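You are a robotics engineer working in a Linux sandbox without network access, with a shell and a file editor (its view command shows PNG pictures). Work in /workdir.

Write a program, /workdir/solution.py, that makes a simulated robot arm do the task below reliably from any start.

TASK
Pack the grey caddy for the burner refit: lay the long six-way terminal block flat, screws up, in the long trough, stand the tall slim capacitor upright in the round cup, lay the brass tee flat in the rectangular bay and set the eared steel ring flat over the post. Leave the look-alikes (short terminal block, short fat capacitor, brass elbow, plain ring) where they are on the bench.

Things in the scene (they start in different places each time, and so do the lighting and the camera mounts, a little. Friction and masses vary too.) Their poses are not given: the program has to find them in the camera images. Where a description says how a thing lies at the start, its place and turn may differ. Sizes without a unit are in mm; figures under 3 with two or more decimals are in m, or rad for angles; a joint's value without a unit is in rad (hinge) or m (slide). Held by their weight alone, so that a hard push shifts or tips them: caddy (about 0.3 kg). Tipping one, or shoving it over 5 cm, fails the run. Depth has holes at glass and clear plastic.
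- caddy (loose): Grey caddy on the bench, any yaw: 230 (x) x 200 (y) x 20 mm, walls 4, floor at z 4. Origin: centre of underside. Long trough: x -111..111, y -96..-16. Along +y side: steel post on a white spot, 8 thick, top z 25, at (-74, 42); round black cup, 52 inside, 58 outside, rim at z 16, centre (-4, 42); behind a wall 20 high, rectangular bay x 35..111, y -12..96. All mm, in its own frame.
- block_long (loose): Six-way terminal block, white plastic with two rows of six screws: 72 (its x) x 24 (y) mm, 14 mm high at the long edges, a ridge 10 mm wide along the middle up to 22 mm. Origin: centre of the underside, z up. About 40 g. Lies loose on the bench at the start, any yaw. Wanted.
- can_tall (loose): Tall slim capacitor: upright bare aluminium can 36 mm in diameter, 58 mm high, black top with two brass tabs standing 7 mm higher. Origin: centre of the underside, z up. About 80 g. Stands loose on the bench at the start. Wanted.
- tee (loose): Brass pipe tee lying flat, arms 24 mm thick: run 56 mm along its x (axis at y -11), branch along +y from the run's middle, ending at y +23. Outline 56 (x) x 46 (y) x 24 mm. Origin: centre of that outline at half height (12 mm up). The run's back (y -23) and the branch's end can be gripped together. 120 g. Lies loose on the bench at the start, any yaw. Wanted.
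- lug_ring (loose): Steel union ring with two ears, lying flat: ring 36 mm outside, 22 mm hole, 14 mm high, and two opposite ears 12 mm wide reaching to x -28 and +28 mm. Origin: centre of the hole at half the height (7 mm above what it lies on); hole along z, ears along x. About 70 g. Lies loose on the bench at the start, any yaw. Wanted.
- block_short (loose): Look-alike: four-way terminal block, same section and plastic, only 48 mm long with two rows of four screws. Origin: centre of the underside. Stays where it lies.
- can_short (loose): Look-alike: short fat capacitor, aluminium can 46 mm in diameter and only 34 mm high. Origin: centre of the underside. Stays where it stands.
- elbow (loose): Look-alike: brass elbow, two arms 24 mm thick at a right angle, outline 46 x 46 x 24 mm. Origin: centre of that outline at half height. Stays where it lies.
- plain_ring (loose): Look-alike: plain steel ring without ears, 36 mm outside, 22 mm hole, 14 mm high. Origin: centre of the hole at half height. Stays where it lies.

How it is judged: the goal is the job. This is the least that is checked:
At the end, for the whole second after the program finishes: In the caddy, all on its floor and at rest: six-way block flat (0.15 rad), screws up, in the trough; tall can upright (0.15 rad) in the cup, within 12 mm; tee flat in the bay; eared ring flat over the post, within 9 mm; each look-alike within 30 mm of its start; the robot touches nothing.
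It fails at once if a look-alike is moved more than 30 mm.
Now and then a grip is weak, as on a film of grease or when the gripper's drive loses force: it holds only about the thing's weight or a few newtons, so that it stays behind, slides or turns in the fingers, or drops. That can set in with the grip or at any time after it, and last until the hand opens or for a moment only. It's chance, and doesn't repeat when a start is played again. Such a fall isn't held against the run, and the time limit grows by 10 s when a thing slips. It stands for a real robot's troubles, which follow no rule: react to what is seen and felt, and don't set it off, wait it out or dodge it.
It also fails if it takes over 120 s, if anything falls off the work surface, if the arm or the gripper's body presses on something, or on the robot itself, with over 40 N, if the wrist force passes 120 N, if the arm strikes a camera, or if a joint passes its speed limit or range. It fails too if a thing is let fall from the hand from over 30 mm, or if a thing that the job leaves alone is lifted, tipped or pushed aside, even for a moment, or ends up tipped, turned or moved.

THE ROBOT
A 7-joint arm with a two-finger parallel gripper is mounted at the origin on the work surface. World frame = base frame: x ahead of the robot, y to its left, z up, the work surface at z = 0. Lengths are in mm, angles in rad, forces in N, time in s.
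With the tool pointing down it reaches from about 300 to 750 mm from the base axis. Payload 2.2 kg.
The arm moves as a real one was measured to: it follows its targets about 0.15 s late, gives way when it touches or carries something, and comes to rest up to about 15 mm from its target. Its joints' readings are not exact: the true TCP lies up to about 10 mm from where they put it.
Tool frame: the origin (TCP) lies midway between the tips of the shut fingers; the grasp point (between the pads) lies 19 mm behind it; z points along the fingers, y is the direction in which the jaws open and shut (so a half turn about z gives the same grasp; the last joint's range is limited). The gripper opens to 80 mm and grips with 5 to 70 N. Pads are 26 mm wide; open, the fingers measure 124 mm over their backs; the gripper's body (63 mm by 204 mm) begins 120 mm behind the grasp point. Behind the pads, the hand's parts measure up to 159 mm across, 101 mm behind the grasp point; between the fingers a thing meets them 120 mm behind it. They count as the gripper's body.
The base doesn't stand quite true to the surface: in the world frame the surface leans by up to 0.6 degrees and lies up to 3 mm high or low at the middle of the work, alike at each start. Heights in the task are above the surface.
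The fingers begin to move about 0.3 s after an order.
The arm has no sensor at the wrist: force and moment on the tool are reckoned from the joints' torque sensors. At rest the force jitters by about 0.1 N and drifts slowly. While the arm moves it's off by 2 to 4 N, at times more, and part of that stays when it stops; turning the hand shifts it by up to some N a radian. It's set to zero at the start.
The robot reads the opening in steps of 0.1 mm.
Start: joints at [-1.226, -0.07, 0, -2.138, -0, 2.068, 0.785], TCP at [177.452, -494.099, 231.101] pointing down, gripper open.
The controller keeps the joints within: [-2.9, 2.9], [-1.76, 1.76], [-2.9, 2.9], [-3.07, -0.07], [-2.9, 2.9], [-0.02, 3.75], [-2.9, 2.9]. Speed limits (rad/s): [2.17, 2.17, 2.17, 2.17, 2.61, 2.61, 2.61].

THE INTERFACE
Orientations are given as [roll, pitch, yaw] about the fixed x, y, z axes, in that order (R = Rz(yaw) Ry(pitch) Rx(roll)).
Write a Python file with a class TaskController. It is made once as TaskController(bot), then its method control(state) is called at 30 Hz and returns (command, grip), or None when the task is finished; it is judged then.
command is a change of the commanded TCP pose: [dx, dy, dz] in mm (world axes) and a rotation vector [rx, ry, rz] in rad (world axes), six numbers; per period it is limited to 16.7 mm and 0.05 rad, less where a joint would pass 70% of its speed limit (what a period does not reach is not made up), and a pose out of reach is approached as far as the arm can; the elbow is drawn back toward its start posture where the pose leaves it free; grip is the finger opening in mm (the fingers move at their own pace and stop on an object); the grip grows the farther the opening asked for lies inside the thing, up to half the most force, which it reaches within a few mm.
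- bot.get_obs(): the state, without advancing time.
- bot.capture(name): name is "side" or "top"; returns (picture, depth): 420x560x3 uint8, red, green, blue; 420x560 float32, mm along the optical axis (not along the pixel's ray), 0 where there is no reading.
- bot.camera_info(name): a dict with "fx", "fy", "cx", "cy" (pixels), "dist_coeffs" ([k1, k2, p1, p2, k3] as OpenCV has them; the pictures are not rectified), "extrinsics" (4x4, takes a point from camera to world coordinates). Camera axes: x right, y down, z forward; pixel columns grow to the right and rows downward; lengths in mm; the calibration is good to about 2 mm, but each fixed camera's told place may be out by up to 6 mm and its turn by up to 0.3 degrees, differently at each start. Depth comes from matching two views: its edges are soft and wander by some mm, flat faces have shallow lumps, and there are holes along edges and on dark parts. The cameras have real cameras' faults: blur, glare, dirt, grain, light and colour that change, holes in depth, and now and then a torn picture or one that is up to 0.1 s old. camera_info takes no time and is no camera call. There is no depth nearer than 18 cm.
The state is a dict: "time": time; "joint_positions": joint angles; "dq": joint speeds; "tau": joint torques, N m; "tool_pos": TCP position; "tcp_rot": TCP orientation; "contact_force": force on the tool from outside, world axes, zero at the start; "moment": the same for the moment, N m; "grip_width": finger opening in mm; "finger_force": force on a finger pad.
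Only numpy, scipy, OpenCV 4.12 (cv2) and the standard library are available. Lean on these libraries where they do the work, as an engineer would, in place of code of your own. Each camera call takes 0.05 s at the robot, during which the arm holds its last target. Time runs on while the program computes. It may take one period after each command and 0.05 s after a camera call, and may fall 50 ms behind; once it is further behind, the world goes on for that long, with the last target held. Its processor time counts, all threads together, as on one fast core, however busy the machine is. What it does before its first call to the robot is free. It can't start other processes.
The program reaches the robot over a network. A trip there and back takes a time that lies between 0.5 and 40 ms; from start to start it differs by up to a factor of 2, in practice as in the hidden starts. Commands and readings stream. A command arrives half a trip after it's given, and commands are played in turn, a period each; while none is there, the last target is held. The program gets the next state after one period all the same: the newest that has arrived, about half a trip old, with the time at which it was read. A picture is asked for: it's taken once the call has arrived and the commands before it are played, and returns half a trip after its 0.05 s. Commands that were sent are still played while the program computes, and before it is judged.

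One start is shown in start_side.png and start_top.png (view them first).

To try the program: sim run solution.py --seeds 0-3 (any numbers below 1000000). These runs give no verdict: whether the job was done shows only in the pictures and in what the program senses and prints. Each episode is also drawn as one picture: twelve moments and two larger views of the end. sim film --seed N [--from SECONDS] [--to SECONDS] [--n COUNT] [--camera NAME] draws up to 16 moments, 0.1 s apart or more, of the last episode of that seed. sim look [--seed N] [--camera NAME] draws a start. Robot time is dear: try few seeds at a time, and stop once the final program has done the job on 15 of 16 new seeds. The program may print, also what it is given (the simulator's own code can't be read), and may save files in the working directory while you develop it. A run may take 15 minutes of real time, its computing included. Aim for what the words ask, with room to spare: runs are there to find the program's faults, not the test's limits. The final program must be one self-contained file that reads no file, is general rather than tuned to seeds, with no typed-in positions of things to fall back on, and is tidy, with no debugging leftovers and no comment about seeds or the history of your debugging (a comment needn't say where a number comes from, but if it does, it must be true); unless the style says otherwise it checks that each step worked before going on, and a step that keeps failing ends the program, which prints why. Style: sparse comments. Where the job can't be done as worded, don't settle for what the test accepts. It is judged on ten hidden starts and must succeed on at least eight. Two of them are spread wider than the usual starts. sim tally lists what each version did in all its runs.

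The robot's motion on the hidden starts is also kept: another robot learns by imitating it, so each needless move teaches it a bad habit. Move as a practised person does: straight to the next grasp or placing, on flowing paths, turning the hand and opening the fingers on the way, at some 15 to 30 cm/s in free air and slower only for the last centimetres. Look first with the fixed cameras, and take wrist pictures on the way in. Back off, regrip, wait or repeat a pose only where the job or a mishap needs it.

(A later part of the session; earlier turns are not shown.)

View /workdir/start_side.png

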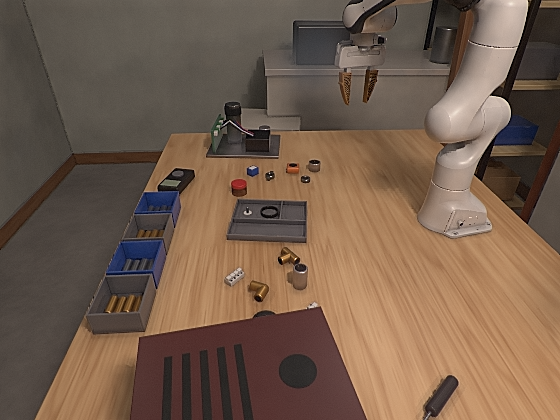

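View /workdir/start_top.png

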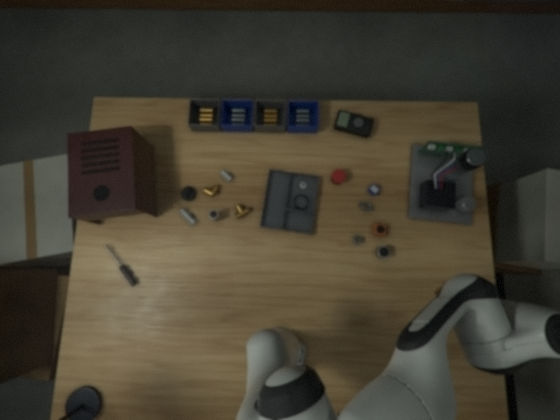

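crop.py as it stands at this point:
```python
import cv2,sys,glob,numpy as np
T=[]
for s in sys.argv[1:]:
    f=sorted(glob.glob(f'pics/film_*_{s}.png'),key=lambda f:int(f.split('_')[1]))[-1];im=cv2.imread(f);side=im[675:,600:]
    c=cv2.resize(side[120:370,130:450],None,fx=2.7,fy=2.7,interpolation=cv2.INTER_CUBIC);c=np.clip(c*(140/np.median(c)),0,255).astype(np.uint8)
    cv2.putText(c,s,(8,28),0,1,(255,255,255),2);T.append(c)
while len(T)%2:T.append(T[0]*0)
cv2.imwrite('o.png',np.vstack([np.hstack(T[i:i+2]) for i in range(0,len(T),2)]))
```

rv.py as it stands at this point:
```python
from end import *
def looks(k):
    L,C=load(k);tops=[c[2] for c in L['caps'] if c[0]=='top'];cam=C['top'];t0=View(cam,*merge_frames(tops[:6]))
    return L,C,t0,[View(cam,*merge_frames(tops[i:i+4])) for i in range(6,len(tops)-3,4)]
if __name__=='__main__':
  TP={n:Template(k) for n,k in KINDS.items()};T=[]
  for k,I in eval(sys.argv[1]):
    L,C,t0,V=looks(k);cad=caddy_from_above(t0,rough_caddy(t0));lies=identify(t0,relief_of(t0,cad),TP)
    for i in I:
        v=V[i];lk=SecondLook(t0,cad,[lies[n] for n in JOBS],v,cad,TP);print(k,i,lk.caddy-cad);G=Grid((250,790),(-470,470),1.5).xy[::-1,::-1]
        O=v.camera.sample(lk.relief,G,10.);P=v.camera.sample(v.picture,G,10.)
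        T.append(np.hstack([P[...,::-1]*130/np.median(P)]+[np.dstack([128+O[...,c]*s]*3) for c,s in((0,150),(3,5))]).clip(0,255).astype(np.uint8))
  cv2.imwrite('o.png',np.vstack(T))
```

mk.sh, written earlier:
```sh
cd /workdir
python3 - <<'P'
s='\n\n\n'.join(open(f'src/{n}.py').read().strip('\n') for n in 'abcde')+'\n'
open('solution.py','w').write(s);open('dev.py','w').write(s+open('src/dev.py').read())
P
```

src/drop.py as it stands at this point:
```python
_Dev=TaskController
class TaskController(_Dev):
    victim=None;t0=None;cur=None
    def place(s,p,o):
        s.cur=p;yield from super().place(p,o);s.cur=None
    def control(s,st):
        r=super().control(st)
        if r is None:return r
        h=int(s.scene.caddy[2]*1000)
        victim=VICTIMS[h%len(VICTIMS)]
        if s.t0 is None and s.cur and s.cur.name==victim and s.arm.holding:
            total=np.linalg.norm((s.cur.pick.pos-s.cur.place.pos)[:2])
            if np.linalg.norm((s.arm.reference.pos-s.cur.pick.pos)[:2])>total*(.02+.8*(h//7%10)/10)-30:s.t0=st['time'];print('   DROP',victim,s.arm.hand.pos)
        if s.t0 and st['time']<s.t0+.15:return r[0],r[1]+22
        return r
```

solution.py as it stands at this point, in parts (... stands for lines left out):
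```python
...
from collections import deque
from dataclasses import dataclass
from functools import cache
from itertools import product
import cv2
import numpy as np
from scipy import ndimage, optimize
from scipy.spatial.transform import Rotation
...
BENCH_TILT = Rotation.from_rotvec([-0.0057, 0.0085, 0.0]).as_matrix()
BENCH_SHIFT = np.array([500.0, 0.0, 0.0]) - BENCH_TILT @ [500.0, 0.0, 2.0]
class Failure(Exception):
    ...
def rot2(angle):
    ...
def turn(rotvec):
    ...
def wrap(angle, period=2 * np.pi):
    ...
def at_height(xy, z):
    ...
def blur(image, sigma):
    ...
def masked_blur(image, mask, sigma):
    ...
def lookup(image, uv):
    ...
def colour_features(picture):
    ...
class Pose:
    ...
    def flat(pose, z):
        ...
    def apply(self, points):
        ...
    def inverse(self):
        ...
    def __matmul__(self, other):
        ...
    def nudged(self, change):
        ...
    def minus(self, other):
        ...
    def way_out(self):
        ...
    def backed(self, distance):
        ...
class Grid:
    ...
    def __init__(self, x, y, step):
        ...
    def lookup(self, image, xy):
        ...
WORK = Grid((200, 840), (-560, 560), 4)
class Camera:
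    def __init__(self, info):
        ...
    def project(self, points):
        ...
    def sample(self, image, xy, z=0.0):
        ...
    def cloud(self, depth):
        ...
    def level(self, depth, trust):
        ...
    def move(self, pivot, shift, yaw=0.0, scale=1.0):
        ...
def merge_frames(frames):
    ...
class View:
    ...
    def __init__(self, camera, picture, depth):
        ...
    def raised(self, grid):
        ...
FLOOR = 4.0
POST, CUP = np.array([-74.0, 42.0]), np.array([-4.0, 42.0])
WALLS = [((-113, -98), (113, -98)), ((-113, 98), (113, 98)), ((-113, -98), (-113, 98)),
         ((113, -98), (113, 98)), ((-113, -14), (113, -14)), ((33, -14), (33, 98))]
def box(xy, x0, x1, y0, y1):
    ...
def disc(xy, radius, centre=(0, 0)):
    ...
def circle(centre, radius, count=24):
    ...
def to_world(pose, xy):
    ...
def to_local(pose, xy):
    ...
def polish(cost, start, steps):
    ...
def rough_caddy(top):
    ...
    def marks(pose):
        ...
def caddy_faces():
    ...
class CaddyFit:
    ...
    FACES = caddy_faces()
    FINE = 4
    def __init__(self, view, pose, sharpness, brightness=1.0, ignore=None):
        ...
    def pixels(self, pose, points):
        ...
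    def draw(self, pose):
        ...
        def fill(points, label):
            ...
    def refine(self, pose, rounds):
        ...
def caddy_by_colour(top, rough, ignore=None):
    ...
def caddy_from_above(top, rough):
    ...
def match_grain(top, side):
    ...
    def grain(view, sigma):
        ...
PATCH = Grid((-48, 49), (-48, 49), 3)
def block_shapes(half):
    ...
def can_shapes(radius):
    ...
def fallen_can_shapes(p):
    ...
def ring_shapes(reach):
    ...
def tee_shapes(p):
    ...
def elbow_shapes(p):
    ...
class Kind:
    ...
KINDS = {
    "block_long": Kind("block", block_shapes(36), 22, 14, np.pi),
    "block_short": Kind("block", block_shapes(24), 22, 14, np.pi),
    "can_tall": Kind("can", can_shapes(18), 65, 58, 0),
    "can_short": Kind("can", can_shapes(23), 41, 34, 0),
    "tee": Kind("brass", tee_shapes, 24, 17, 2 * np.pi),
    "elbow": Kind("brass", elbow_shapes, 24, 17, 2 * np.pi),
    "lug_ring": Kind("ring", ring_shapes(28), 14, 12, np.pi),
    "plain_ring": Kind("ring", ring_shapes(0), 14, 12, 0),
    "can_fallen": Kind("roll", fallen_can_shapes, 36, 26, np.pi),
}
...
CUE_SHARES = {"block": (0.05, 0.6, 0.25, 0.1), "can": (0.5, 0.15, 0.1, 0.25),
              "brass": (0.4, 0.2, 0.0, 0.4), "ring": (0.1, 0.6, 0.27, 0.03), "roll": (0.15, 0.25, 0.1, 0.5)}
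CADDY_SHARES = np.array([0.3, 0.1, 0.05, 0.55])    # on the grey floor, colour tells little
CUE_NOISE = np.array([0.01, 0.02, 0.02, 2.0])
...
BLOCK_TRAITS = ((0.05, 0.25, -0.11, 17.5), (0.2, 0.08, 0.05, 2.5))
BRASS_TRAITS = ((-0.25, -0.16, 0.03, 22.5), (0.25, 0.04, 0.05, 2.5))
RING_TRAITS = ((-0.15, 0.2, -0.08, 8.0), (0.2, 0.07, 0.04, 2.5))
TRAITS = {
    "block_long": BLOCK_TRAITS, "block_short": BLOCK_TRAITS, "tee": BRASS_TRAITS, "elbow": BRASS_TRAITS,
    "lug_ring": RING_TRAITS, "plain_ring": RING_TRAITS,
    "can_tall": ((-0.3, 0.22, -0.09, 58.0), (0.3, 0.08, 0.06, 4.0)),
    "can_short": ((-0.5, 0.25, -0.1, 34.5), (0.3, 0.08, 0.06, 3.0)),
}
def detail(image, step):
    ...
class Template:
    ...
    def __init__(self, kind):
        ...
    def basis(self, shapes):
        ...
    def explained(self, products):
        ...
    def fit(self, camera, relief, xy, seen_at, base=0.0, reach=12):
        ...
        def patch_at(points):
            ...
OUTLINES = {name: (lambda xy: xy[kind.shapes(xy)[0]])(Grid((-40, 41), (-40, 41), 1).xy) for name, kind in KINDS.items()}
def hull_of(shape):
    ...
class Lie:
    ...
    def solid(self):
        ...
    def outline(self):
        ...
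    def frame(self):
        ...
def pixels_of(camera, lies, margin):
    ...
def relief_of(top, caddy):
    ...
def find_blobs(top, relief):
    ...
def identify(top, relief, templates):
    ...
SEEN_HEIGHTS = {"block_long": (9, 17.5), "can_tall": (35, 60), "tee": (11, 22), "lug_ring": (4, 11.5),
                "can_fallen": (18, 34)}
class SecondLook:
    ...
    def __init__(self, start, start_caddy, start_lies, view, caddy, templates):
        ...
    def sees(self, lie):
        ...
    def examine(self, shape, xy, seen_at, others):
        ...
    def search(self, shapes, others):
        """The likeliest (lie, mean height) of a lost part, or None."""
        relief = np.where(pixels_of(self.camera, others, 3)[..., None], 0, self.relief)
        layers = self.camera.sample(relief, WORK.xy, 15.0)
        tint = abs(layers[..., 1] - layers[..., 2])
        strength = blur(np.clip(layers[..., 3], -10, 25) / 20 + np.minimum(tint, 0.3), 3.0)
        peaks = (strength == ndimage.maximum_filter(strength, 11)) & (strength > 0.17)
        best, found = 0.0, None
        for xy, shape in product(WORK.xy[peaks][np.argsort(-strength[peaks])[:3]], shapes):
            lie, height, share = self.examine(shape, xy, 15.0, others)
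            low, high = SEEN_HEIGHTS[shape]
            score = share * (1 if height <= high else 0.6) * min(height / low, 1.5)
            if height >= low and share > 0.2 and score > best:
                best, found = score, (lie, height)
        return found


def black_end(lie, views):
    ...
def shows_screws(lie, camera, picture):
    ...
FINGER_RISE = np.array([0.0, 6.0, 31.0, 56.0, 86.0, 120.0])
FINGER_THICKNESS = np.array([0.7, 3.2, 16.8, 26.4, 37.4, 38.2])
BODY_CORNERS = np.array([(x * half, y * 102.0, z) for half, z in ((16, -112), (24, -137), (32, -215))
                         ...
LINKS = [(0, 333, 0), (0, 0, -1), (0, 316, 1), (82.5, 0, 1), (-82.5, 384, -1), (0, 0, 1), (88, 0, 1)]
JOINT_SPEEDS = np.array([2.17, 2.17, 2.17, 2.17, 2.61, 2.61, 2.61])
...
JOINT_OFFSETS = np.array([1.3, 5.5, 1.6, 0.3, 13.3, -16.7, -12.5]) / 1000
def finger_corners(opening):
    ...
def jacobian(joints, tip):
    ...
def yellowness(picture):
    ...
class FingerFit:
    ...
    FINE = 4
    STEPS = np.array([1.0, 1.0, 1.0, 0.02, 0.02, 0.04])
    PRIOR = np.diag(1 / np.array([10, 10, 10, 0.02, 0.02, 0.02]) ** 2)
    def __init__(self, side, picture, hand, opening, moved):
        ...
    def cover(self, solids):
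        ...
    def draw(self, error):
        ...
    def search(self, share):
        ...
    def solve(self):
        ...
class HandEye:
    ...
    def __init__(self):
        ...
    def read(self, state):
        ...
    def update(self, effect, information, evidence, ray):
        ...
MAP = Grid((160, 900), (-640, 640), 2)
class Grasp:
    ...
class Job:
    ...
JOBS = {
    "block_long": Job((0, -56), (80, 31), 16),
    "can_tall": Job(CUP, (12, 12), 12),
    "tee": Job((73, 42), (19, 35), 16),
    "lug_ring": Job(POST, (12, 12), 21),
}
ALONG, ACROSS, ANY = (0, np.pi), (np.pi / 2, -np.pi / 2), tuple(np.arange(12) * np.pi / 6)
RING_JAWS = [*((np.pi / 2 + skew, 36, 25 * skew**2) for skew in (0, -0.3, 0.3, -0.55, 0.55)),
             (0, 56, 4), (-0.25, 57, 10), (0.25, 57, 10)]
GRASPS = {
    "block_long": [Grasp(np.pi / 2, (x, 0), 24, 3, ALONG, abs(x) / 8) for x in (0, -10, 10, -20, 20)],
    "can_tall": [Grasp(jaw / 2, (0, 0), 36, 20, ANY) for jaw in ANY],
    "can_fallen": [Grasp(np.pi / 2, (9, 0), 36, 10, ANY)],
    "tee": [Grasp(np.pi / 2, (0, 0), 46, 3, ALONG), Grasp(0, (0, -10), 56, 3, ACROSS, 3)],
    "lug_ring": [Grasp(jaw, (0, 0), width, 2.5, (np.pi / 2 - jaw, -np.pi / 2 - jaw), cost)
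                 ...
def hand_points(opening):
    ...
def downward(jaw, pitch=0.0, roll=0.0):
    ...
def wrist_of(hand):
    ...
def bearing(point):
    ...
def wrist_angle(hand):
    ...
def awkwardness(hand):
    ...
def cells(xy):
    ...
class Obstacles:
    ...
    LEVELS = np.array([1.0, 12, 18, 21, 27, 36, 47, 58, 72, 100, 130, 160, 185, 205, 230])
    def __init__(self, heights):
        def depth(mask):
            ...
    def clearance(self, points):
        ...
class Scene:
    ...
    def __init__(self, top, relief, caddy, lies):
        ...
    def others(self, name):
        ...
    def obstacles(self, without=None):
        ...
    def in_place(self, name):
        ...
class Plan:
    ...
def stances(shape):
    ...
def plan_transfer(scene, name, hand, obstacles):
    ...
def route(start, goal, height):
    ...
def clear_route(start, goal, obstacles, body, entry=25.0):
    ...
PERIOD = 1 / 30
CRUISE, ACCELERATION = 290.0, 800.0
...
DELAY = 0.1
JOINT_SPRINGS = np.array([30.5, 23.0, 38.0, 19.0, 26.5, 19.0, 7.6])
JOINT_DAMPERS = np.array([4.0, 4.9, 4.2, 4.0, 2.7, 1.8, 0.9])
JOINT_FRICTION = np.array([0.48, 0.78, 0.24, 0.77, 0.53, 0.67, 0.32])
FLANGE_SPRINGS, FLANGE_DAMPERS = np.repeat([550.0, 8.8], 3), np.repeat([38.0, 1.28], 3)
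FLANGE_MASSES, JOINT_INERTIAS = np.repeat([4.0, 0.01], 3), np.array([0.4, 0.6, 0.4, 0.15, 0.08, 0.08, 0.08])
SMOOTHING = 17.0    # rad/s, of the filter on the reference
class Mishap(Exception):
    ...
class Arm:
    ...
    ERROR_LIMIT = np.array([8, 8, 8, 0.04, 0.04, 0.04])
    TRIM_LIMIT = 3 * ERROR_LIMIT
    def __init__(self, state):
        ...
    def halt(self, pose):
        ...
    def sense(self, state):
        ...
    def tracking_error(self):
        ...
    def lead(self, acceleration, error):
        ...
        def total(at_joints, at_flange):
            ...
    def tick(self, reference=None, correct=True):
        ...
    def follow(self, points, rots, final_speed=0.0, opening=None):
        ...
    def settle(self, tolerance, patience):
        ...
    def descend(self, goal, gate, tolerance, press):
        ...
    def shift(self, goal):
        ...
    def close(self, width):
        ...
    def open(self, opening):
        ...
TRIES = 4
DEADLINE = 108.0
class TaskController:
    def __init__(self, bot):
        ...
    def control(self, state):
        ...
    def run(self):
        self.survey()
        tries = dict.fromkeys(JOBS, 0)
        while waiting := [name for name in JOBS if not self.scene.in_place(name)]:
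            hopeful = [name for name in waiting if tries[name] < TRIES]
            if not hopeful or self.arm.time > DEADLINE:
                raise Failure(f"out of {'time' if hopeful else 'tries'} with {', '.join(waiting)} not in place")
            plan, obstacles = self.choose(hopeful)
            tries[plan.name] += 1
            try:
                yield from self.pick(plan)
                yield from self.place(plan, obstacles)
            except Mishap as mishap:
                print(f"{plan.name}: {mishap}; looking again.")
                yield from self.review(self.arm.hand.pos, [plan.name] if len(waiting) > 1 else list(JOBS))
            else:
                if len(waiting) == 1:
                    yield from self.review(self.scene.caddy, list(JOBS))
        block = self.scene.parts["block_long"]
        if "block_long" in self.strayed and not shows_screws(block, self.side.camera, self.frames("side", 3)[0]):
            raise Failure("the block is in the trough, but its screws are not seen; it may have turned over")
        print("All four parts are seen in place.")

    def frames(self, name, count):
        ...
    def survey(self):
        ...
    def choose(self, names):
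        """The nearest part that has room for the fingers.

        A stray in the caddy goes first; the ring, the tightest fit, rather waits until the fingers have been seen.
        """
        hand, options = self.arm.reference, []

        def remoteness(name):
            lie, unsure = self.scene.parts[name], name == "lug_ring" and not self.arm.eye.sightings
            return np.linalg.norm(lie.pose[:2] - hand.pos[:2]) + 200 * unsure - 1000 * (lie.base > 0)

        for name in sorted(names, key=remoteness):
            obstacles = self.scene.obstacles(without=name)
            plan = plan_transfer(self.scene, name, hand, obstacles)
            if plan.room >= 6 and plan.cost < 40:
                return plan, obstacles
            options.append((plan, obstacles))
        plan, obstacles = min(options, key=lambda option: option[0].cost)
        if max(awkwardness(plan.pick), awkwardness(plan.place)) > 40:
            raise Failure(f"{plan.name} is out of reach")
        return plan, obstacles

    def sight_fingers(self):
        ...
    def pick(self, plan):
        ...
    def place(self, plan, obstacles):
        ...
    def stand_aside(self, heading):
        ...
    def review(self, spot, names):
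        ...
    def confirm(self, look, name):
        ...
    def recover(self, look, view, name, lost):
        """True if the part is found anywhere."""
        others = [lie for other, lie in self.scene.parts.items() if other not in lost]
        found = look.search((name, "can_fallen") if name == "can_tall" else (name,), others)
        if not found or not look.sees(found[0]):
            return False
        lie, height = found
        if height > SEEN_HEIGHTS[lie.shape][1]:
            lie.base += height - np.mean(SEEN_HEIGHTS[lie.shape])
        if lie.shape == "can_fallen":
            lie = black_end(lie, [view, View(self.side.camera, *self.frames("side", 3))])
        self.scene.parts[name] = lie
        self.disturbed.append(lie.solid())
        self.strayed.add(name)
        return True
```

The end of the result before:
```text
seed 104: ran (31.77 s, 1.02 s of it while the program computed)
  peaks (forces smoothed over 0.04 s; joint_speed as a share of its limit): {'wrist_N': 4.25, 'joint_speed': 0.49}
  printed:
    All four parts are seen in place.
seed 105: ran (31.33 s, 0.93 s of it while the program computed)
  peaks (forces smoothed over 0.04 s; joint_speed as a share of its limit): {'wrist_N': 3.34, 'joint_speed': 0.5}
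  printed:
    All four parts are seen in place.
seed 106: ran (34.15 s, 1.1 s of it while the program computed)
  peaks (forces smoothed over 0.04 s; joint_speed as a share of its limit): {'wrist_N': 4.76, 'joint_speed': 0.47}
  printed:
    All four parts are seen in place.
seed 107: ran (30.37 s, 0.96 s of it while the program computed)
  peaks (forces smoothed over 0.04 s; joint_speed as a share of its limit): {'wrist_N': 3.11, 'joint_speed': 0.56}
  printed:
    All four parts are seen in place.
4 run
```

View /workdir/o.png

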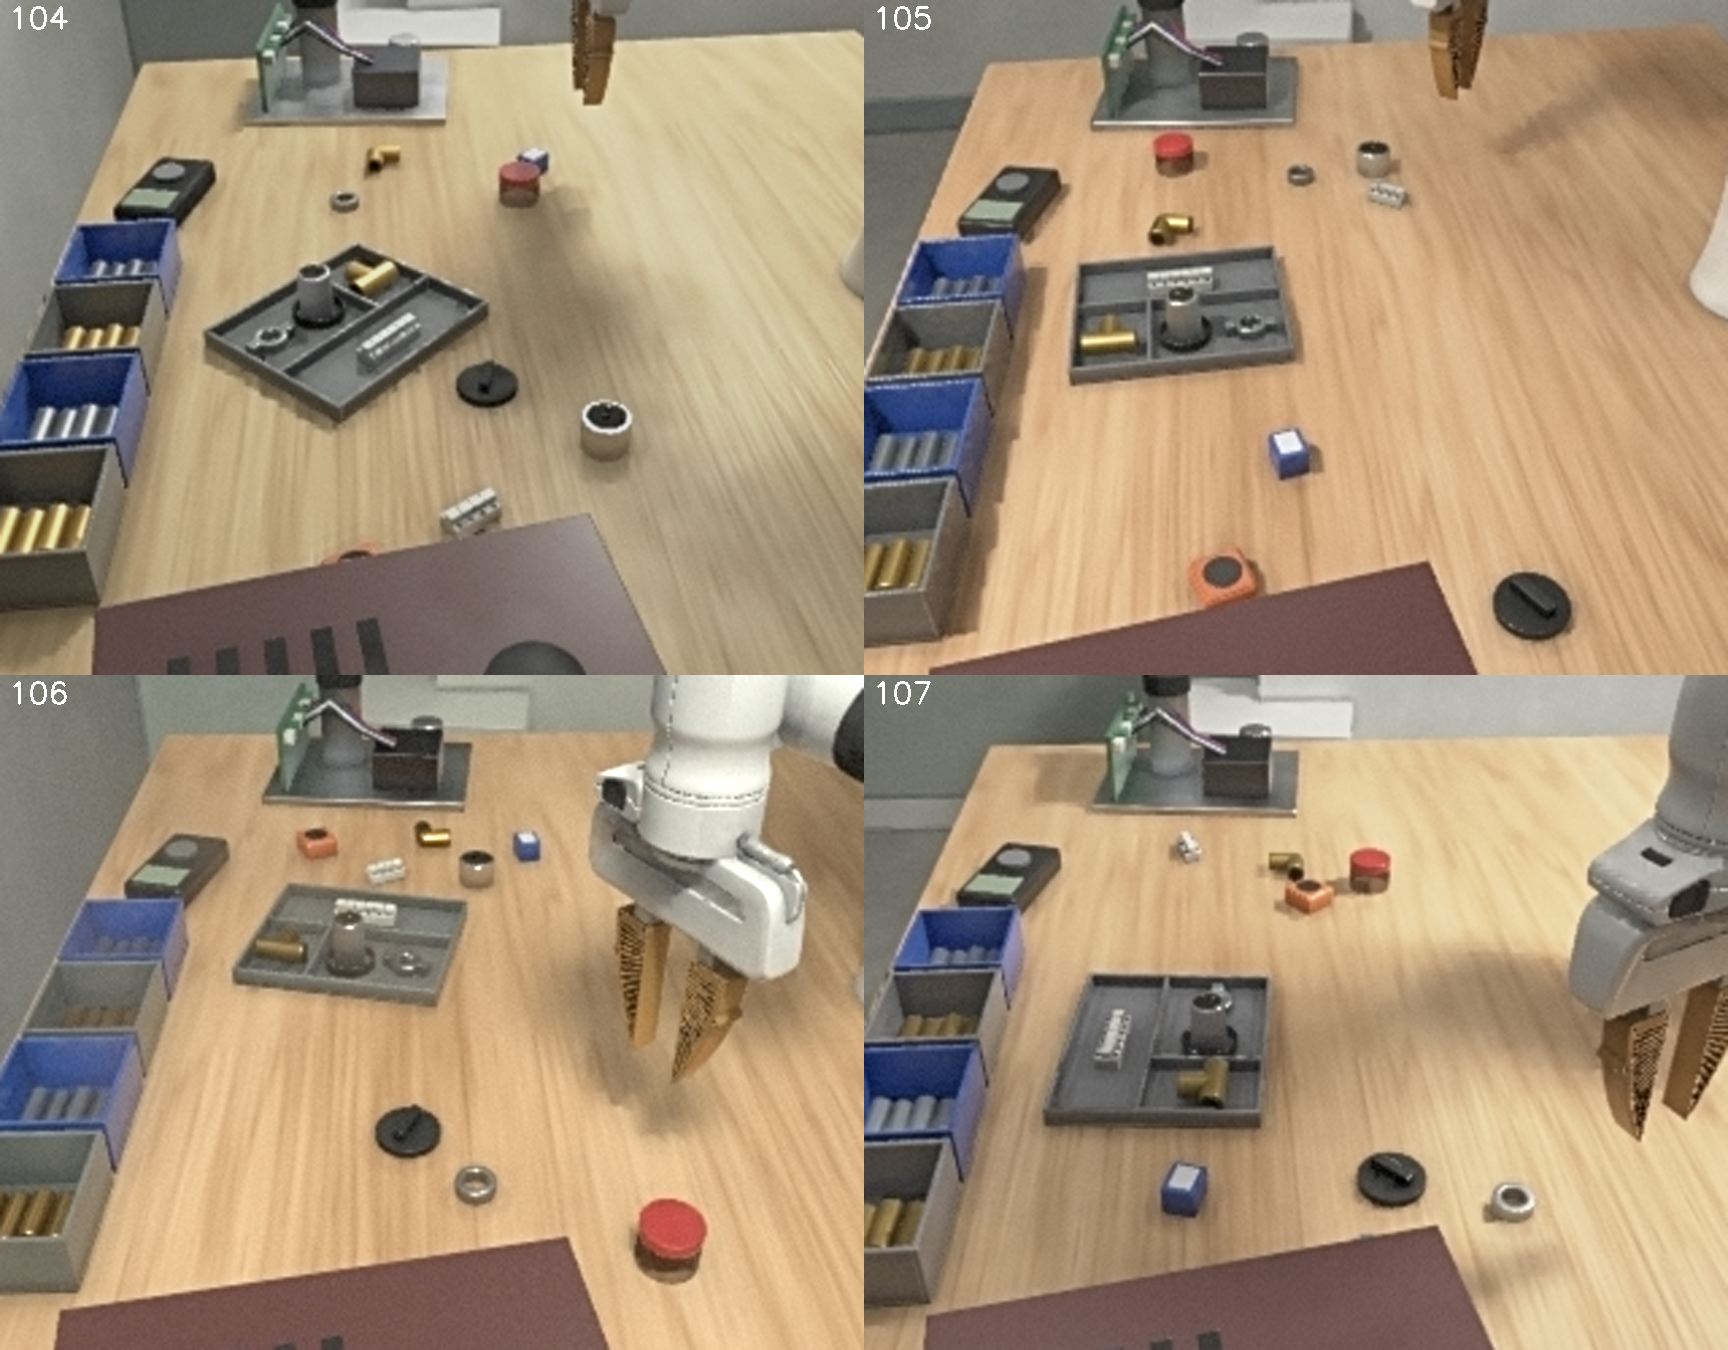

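```bash
cd /workdir && sim run solution.py --seeds 108-111 | grep -v drawn; python3 crop.py 108 109 110 111; python3 -c "
import cv2,glob
im=cv2.imread(glob.glob('pics/film_*_107.png')[-1])[675:,:600];cv2.imwrite('o2.png',cv2.resize(im[120:300,150:450],None,fx=4,fy=4,interpolation=cv2.INTER_CUBIC))"
```

View /workdir/o.png

View /workdir/o2.png

```text
seed 108: ran (49.52 s, 1.48 s of it while the program computed)
  peaks (forces smoothed over 0.04 s; joint_speed as a share of its limit): {'wrist_N': 3.16, 'joint_speed': 0.56}
  printed:
    can_tall: it slipped from the fingers; looking again.
    block_long: no good grip (9 mm, 0 N); looking again.
    All four parts are seen in place.
seed 109: ran (36.19 s, 1.18 s of it while the program computed)
  peaks (forces smoothed over 0.04 s; joint_speed as a share of its limit): {'wrist_N': 3.11, 'joint_speed': 0.57}
  printed:
    block_long: it slipped from the fingers; looking again.
    All four parts are seen in place.
seed 110: ran (38.78 s, 1.05 s of it while the program computed)
  peaks (forces smoothed over 0.04 s; joint_speed as a share of its limit): {'wrist_N': 6.89, 'joint_speed': 0.52}
  printed:
    block_long: it slipped from the fingers; looking again.
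    All four parts are seen in place.
seed 111: ran (30.22 s, 1.11 s of it while the program computed)
  peaks (forces smoothed over 0.04 s; joint_speed as a share of its limit): {'wrist_N': 4.16, 'joint_speed': 0.52}
  printed:
    All four parts are seen in place.
4 run
```

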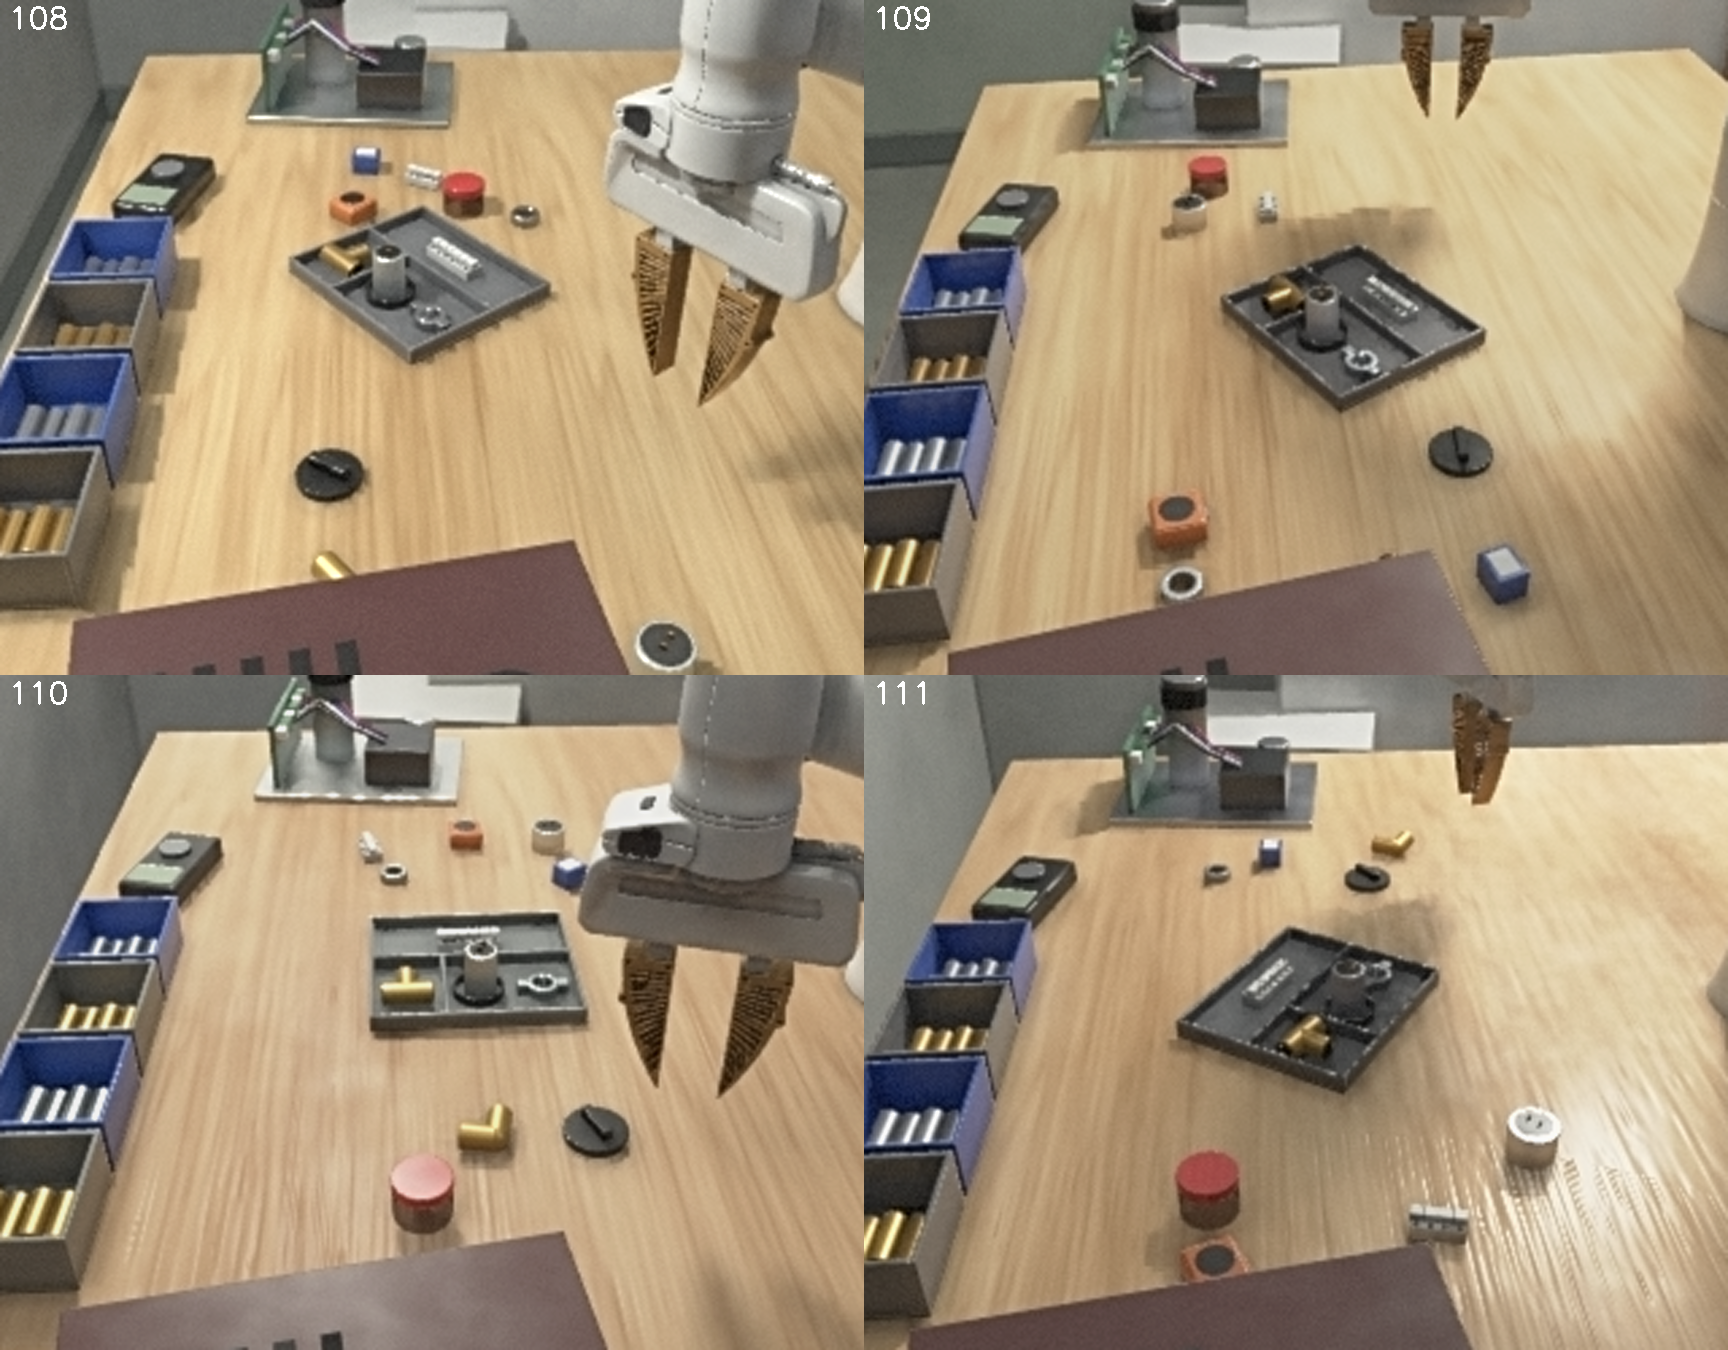

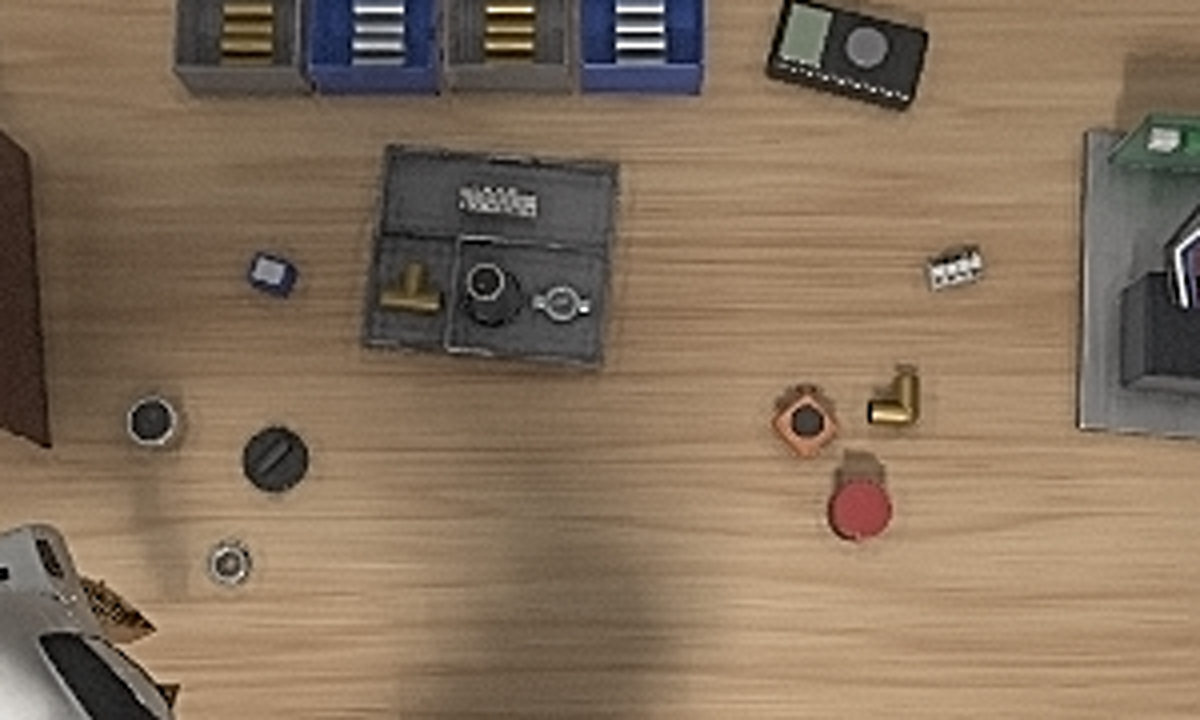

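```bash
cd /workdir && sim tally | tail -3; ls pics | grep 108
```

```bash
cd /workdir && cp $(ls pics/film_*_108.png | tail -1) o.png
```

View /workdir/o.png

```text
version 9, drop.py: 4 runs, on seeds 10-13; peak wrist force 14 N, highest fall 38 mm, largest shift of a thing to be left alone 89 mm
version 10, drop.py: 3 runs, on seeds 40-42; peak wrist force 51 N, highest fall 59 mm, largest shift of a thing to be left alone 77 mm
version 11, solution.py as it stands: 12 runs, on seeds 100-111; peak wrist force 11 N, highest fall 0 mm, largest shift of a thing to be left alone 0 mm
film_71_108.png
```

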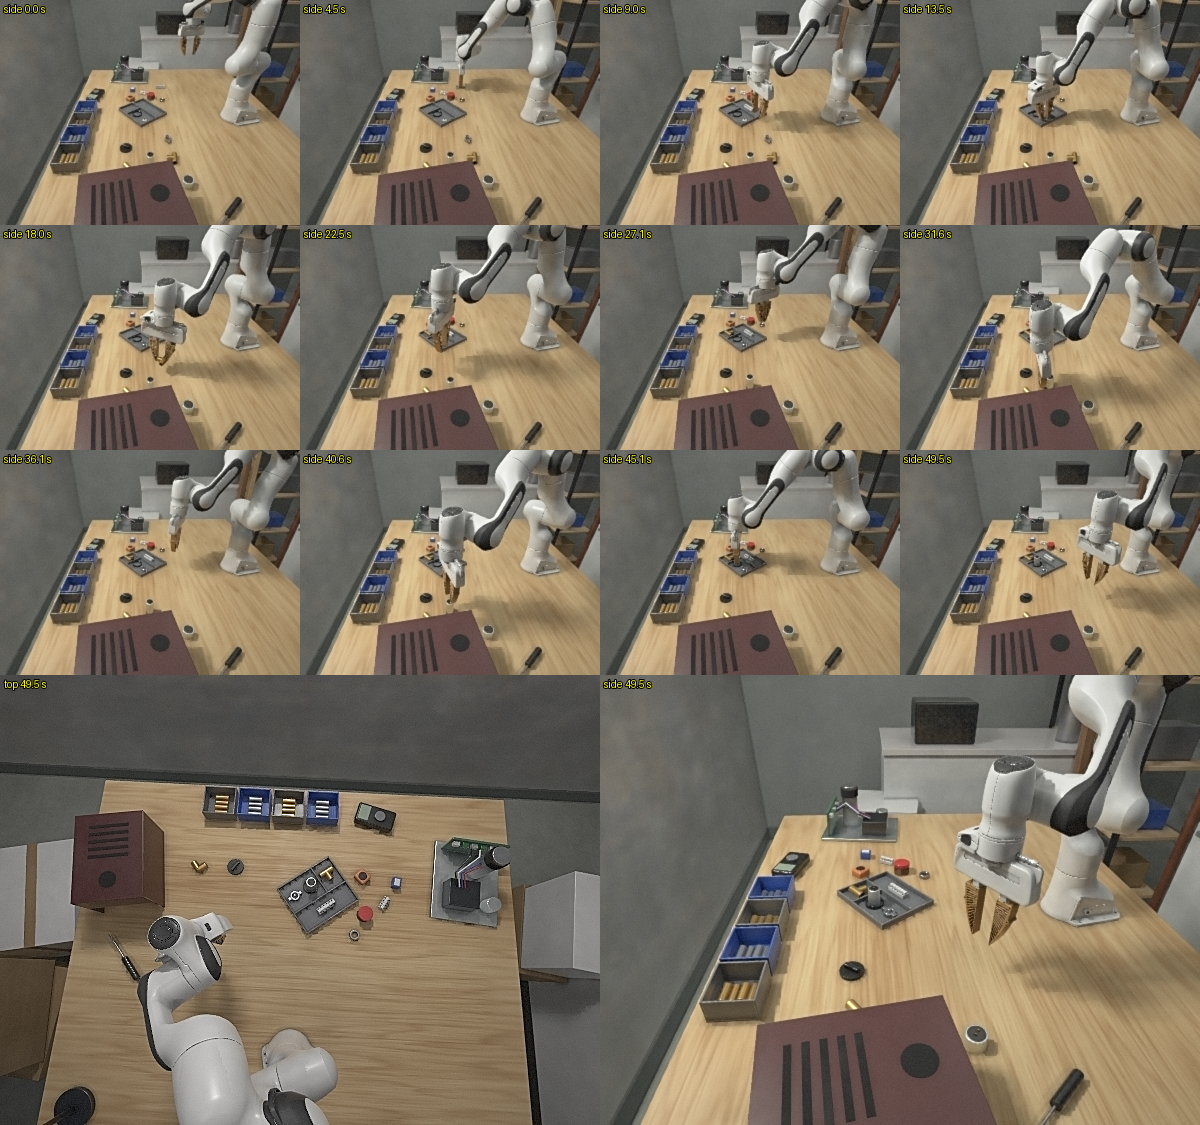

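```bash
cd /workdir && export OMP_NUM_THREADS=1 OPENBLAS_NUM_THREADS=1 && python3 - <<'P'
def sub(f,a,b):
    f=f'src/{f}.py';s=open(f).read(); assert s.count(a)==1,(f,a,s.count(a)); open(f,'w').write(s.replace(a,b))
sub('e','''                yield from self.review(self.arm.hand.pos, [plan.name] if len(waiting) > 1 else list(JOBS))
            else:
                if len(waiting) == 1:
                    yield from self.review(self.scene.caddy, list(JOBS))
''','''                yield from self.review(self.arm.hand.pos, [plan.name])
            if all(map(self.scene.in_place, JOBS)):
                yield from self.review(self.scene.caddy, list(JOBS))
''')
sub('e','''        """True if the part is found anywhere."""
''','''        """True if the part is found anywhere. A packed part is not sought while its place is hidden."""
        if self.scene.in_place(name) and not look.sees(self.scene.parts[name]):
            return False
''')
sub('b','if height >= low and share > 0.2','if low <= height < high + 18 and share > 0.2')
P
sh mk.sh; python3 rv.py "[(13,[1]),(14,[1]),(15,[0,2])]"
```

View /workdir/o.png

```text
13 1 [0. 0. 0.]
14 1 [0. 0. 0.]
15 0 [0. 0. 0.]
15 2 [0. 0. 0.]
```

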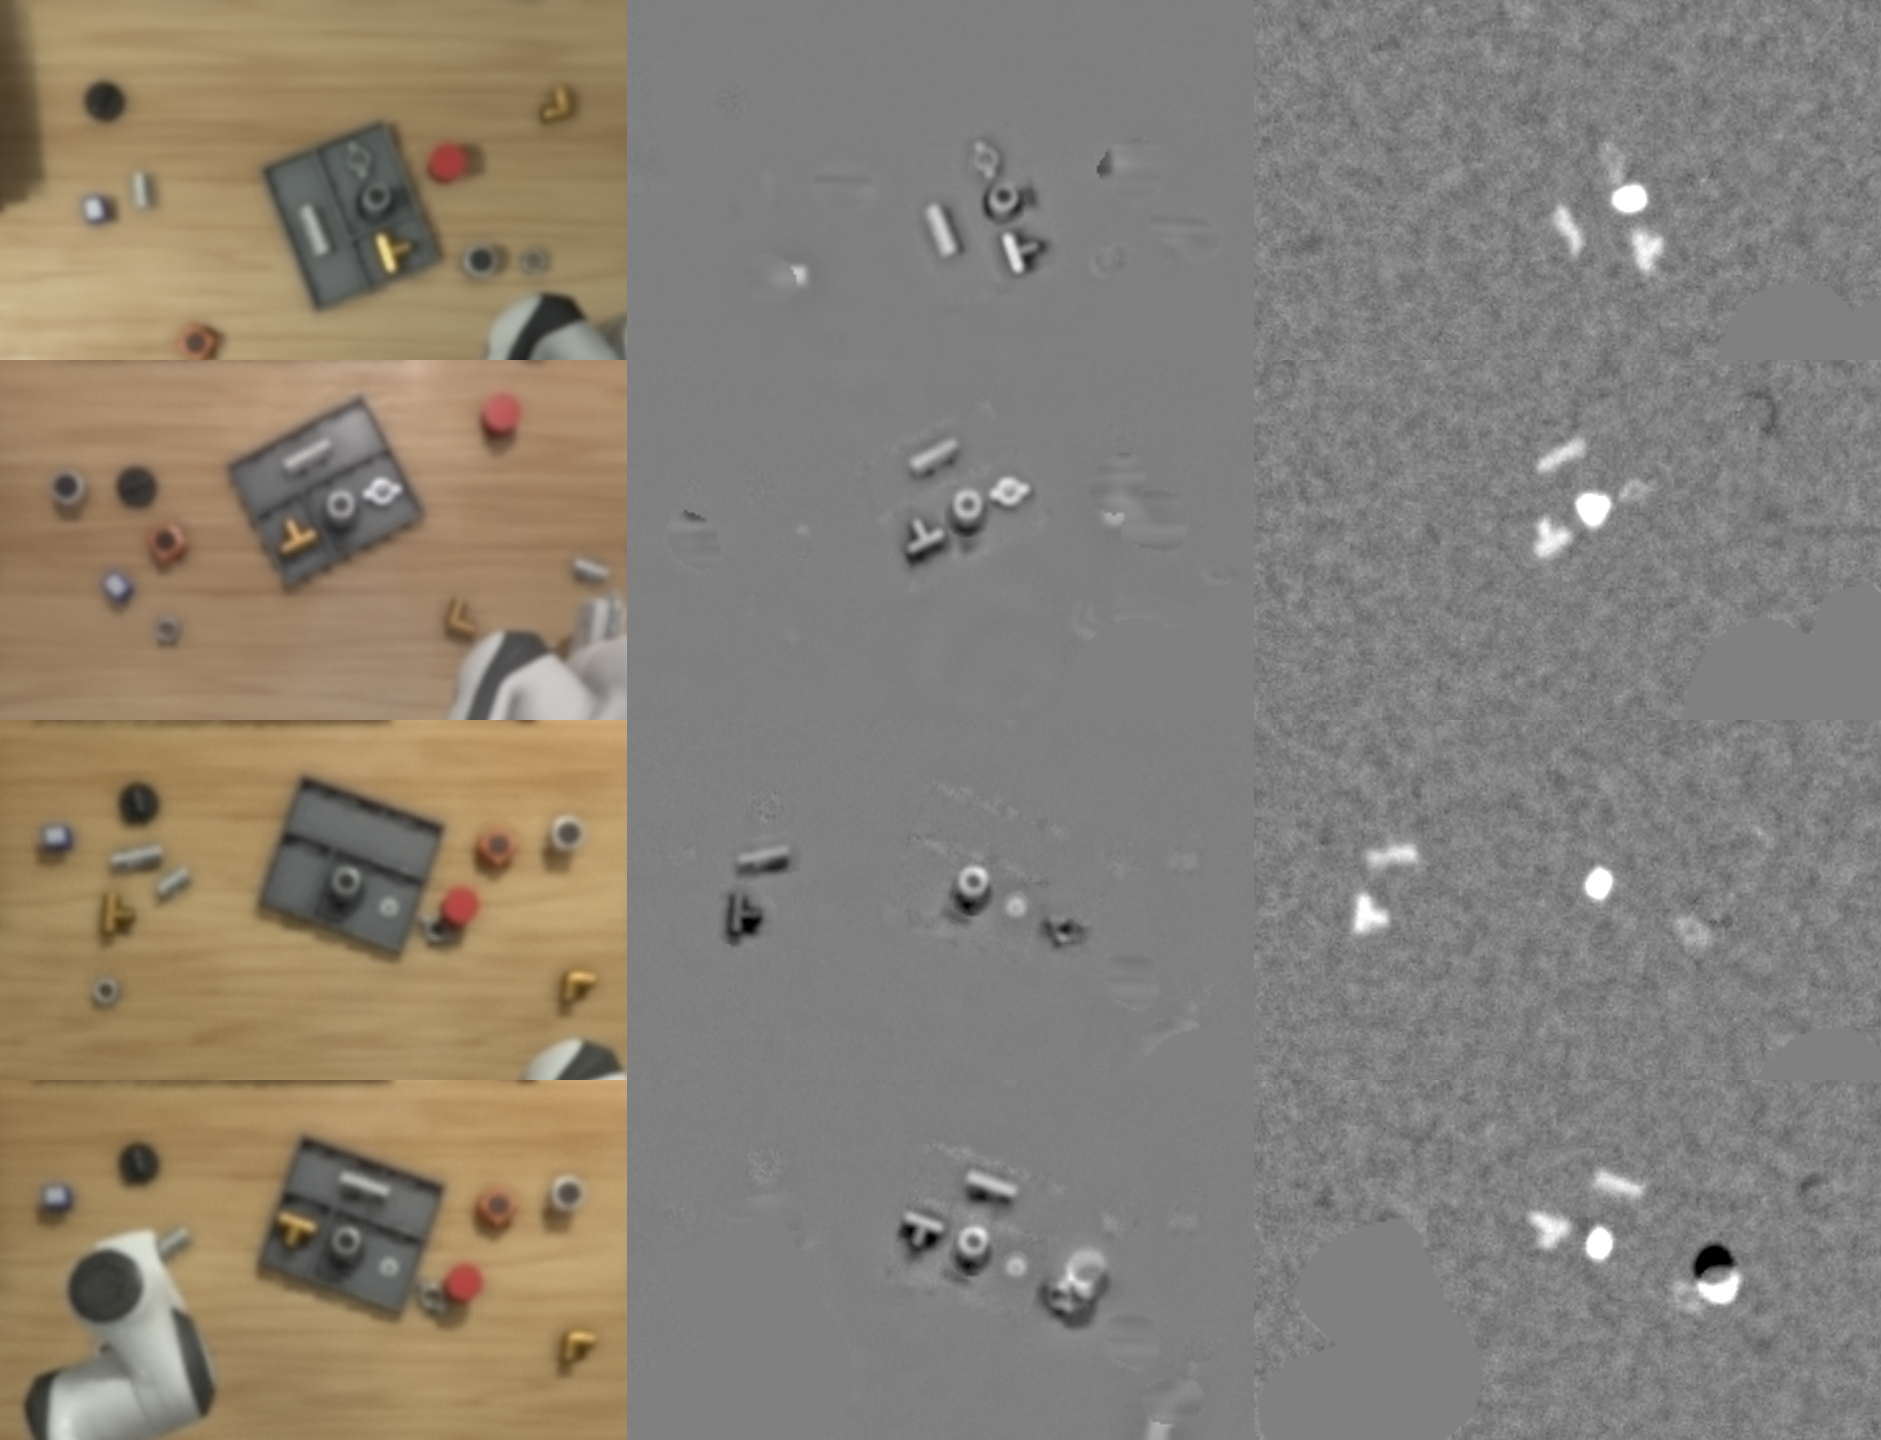

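```bash
cd /workdir && export OMP_NUM_THREADS=1 OPENBLAS_NUM_THREADS=1 && python3 - <<'P'
def sub(f,a,b):
    f=f'src/{f}.py';s=open(f).read(); assert s.count(a)==1,(f,a,s.count(a)); open(f,'w').write(s.replace(a,b))
sub('e','''            raise Failure(f"{plan.name} is out of reach")
''','''            raise Failure(f"{plan.name} is out of reach")
        if plan.room < -5:
            raise Failure(f"there is no room for the fingers beside {plan.name}")
''')
P
sh mk.sh; (cat dev.py; echo "VICTIMS=['can_tall']"; sed 's/>total\*(.02+.8\*(h\/\/7%10)\/10)-30/>-1/' src/drop.py) > drop2.py; (cat dev.py; echo "VICTIMS=['block_long','tee','lug_ring','tee','lug_ring']"; cat src/drop.py) > drop.py; sim run drop2.py --seeds 108; sim run drop.py --seeds 42; sim tally | tail -3
```

```text
seed 108: ran (39.29 s, 1.12 s of it while the program computed)
  peaks (forces smoothed over 0.04 s; joint_speed as a share of its limit): {'wrist_N': 3.18, 'joint_speed': 0.56}
  printed:
    1.1 block_long at [ 396.1 -413.3    3. ] w24 open44 room 95 cost 2 lean 0 q7 0.0>1.5
       4.5 gripped 21.5 35N off [-0.1 -0.2  0.2  0.   0.1 -0.1]
       7.5 placed off [ 0.8 -0.3  0.5 -0.2 -0.1  0.1] [ 504.1 -107.7    7.1]
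    7.5 lug_ring at [429.4 191.8   2.5] w36 open56 room 90 cost 3 lean 0 q7 -0.4>-1.4
       11.1 gripped 32.0 35N off [-0.3 -0.8 -1.4 -0.4  0.2 -0.1]
       13.9 placed off [-0.  -0.7  0.9 -0.1 -0.1 -0.2] [539.1   8.9   5.4]
    13.9 tee at [431.2 324.2   3. ] w46 open66 room 21 cost 3 lean 0 q7 0.0>1.6
       17.1 gripped 43.3 35N off [ 0.7  0.   0.6 -0.1 -0.3  0.1]
       20.7 placed off [ 0.7 -0.1  0.2 -0.2  0.1  1.2] [ 626.3 -108.7    7.1]
    20.7 can_tall at [530.5 343.   20. ] w36 open56 room 39 cost 0 lean 0 q7 1.6>1.4
       24.8 gripped 33.4 35N off [ 0.1 -0.7  0.6 -0.3 -0.3 -0.2]
       DROP can_tall [530.6 342.4  20.6]
    can_tall: it slipped from the fingers; looking again.
       confirm can_tall True [1.3 4.3] ;28.0 can_tall at [531.9 347.4  20. ] w36 open56 room 35 cost 0 lean 0 q7 1.6>1.4
       31.9 gripped 33.4 35N off [-0.3 -0.3  0.3 -0.1 -0.1 -0.3]
       35.0 placed off [ 0.2  0.4  0.5  0.1 -0.1  0.2] [580.  -45.7  24. ]
       confirm block_long True [3.3 0.9] ;   confirm can_tall True [0.7 0.8] ;   confirm tee True [1.8 2.8] ;   confirm lug_ring True [ 1.2 -0.5] 
    All four parts are seen in place.
    log 16 eye [-0.1 -0.2 -0.1  0.2  0.   0.1  0.   3.1 -0.9  0.  -0.5  0.2] 4
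seed 108 drawn, picture: /workdir/pics/film_72_108.png
1 run
seed 42: ran (38.73 s, 1.56 s of it while the program computed)
  peaks (forces smoothed over 0.04 s; joint_speed as a share of its limit): {'wrist_N': 4.26, 'joint_speed': 0.54}
  printed:
    1.1 can_tall at [ 307.5 -341.5   20. ] w36 open56 room 49 cost 0 lean 0 q7 0.7>0.8
       4.7 gripped 33.4 35N off [-0.2  0.2  0.9 -0.1 -0.   0.1]
       7.7 placed off [ 1.4 -1.3  0.3 -0.7 -0.2 -0.1] [532.9 -49.9  24.5]
    7.7 lug_ring at [ 399.  -289.9    2.5] w36 open56 room 41 cost 1 lean 0 q7 -0.4>-0.7
       10.8 gripped 32.1 23N off [-0.1  0.3  0.1 -0.1  0.   0.1]
       DROP lug_ring [ 418.4 -257.5   61.3]
    lug_ring: it slipped from the fingers; looking again.
       confirm lug_ring False [0. 0.] 
       14.5 recover lug_ring True lug_ring [ 462.7 -196.8    1. ] 0.0 in caddy frame [-166.6   59.1]
    15.1 lug_ring at [ 459.4 -194.7    7.7] w56 open70 room 9 cost 22 lean 26 q7 -2.2>-1.0
       18.4 gripped 52.8 27N off [-0.1 -0.4 -0.3 -0.1 -0.1  0. ]
       21.3 placed off [ 0.9 -0.   0.9  0.2 -0.1 -0.1] [ 511.1 -111.3   11.6]
    21.3 block_long at [584.1 263.2   3. ] w24 open44 room 13 cost 0 lean 0 q7 -0.6>-0.6
       24.9 gripped 21.7 35N off [ 0.6 -1.2 -0.8 -0.1  0.1  0. ]
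       27.9 placed off [ 0.5 -0.3  0.8 -0.  -0.1  0.1] [625.8 -78.2   6.3]
    27.9 tee at [496.6 290.5   3. ] w46 open66 room 23 cost 3 lean 0 q7 -1.8>-0.4
       31.3 gripped 43.3 35N off [ 0.1 -0.2  0.1  0.   0.1 -0.1]
       34.5 placed off [ 0.3  0.9  0.7  0.4 -0.2  0.3] [557.2  25.    7.1]
       confirm block_long True [ 3.7 -0.4] ;   confirm can_tall True [2.7 1.7] ;   confirm tee True [4.1 1.3] ;   confirm lug_ring True [3.6 2.9] 
    All four parts are seen in place.
    log 17 eye [ 0.1 -0.   0.1  0.1  0.   0.   0.   1.7  0.4  0.   0.6  0.3] 6
seed 42 drawn, picture: /workdir/pics/film_73_42.png
1 run
version 12, drop2.py: 1 runs, on seeds 108; peak wrist force 3 N, highest fall 7 mm, largest shift of a thing to be left alone 0 mm
version 13, drop.py: 1 runs, on seeds 42; peak wrist force 4 N, highest fall 33 mm, largest shift of a thing to be left alone 0 mm
The program as it stands hasn't run.
```

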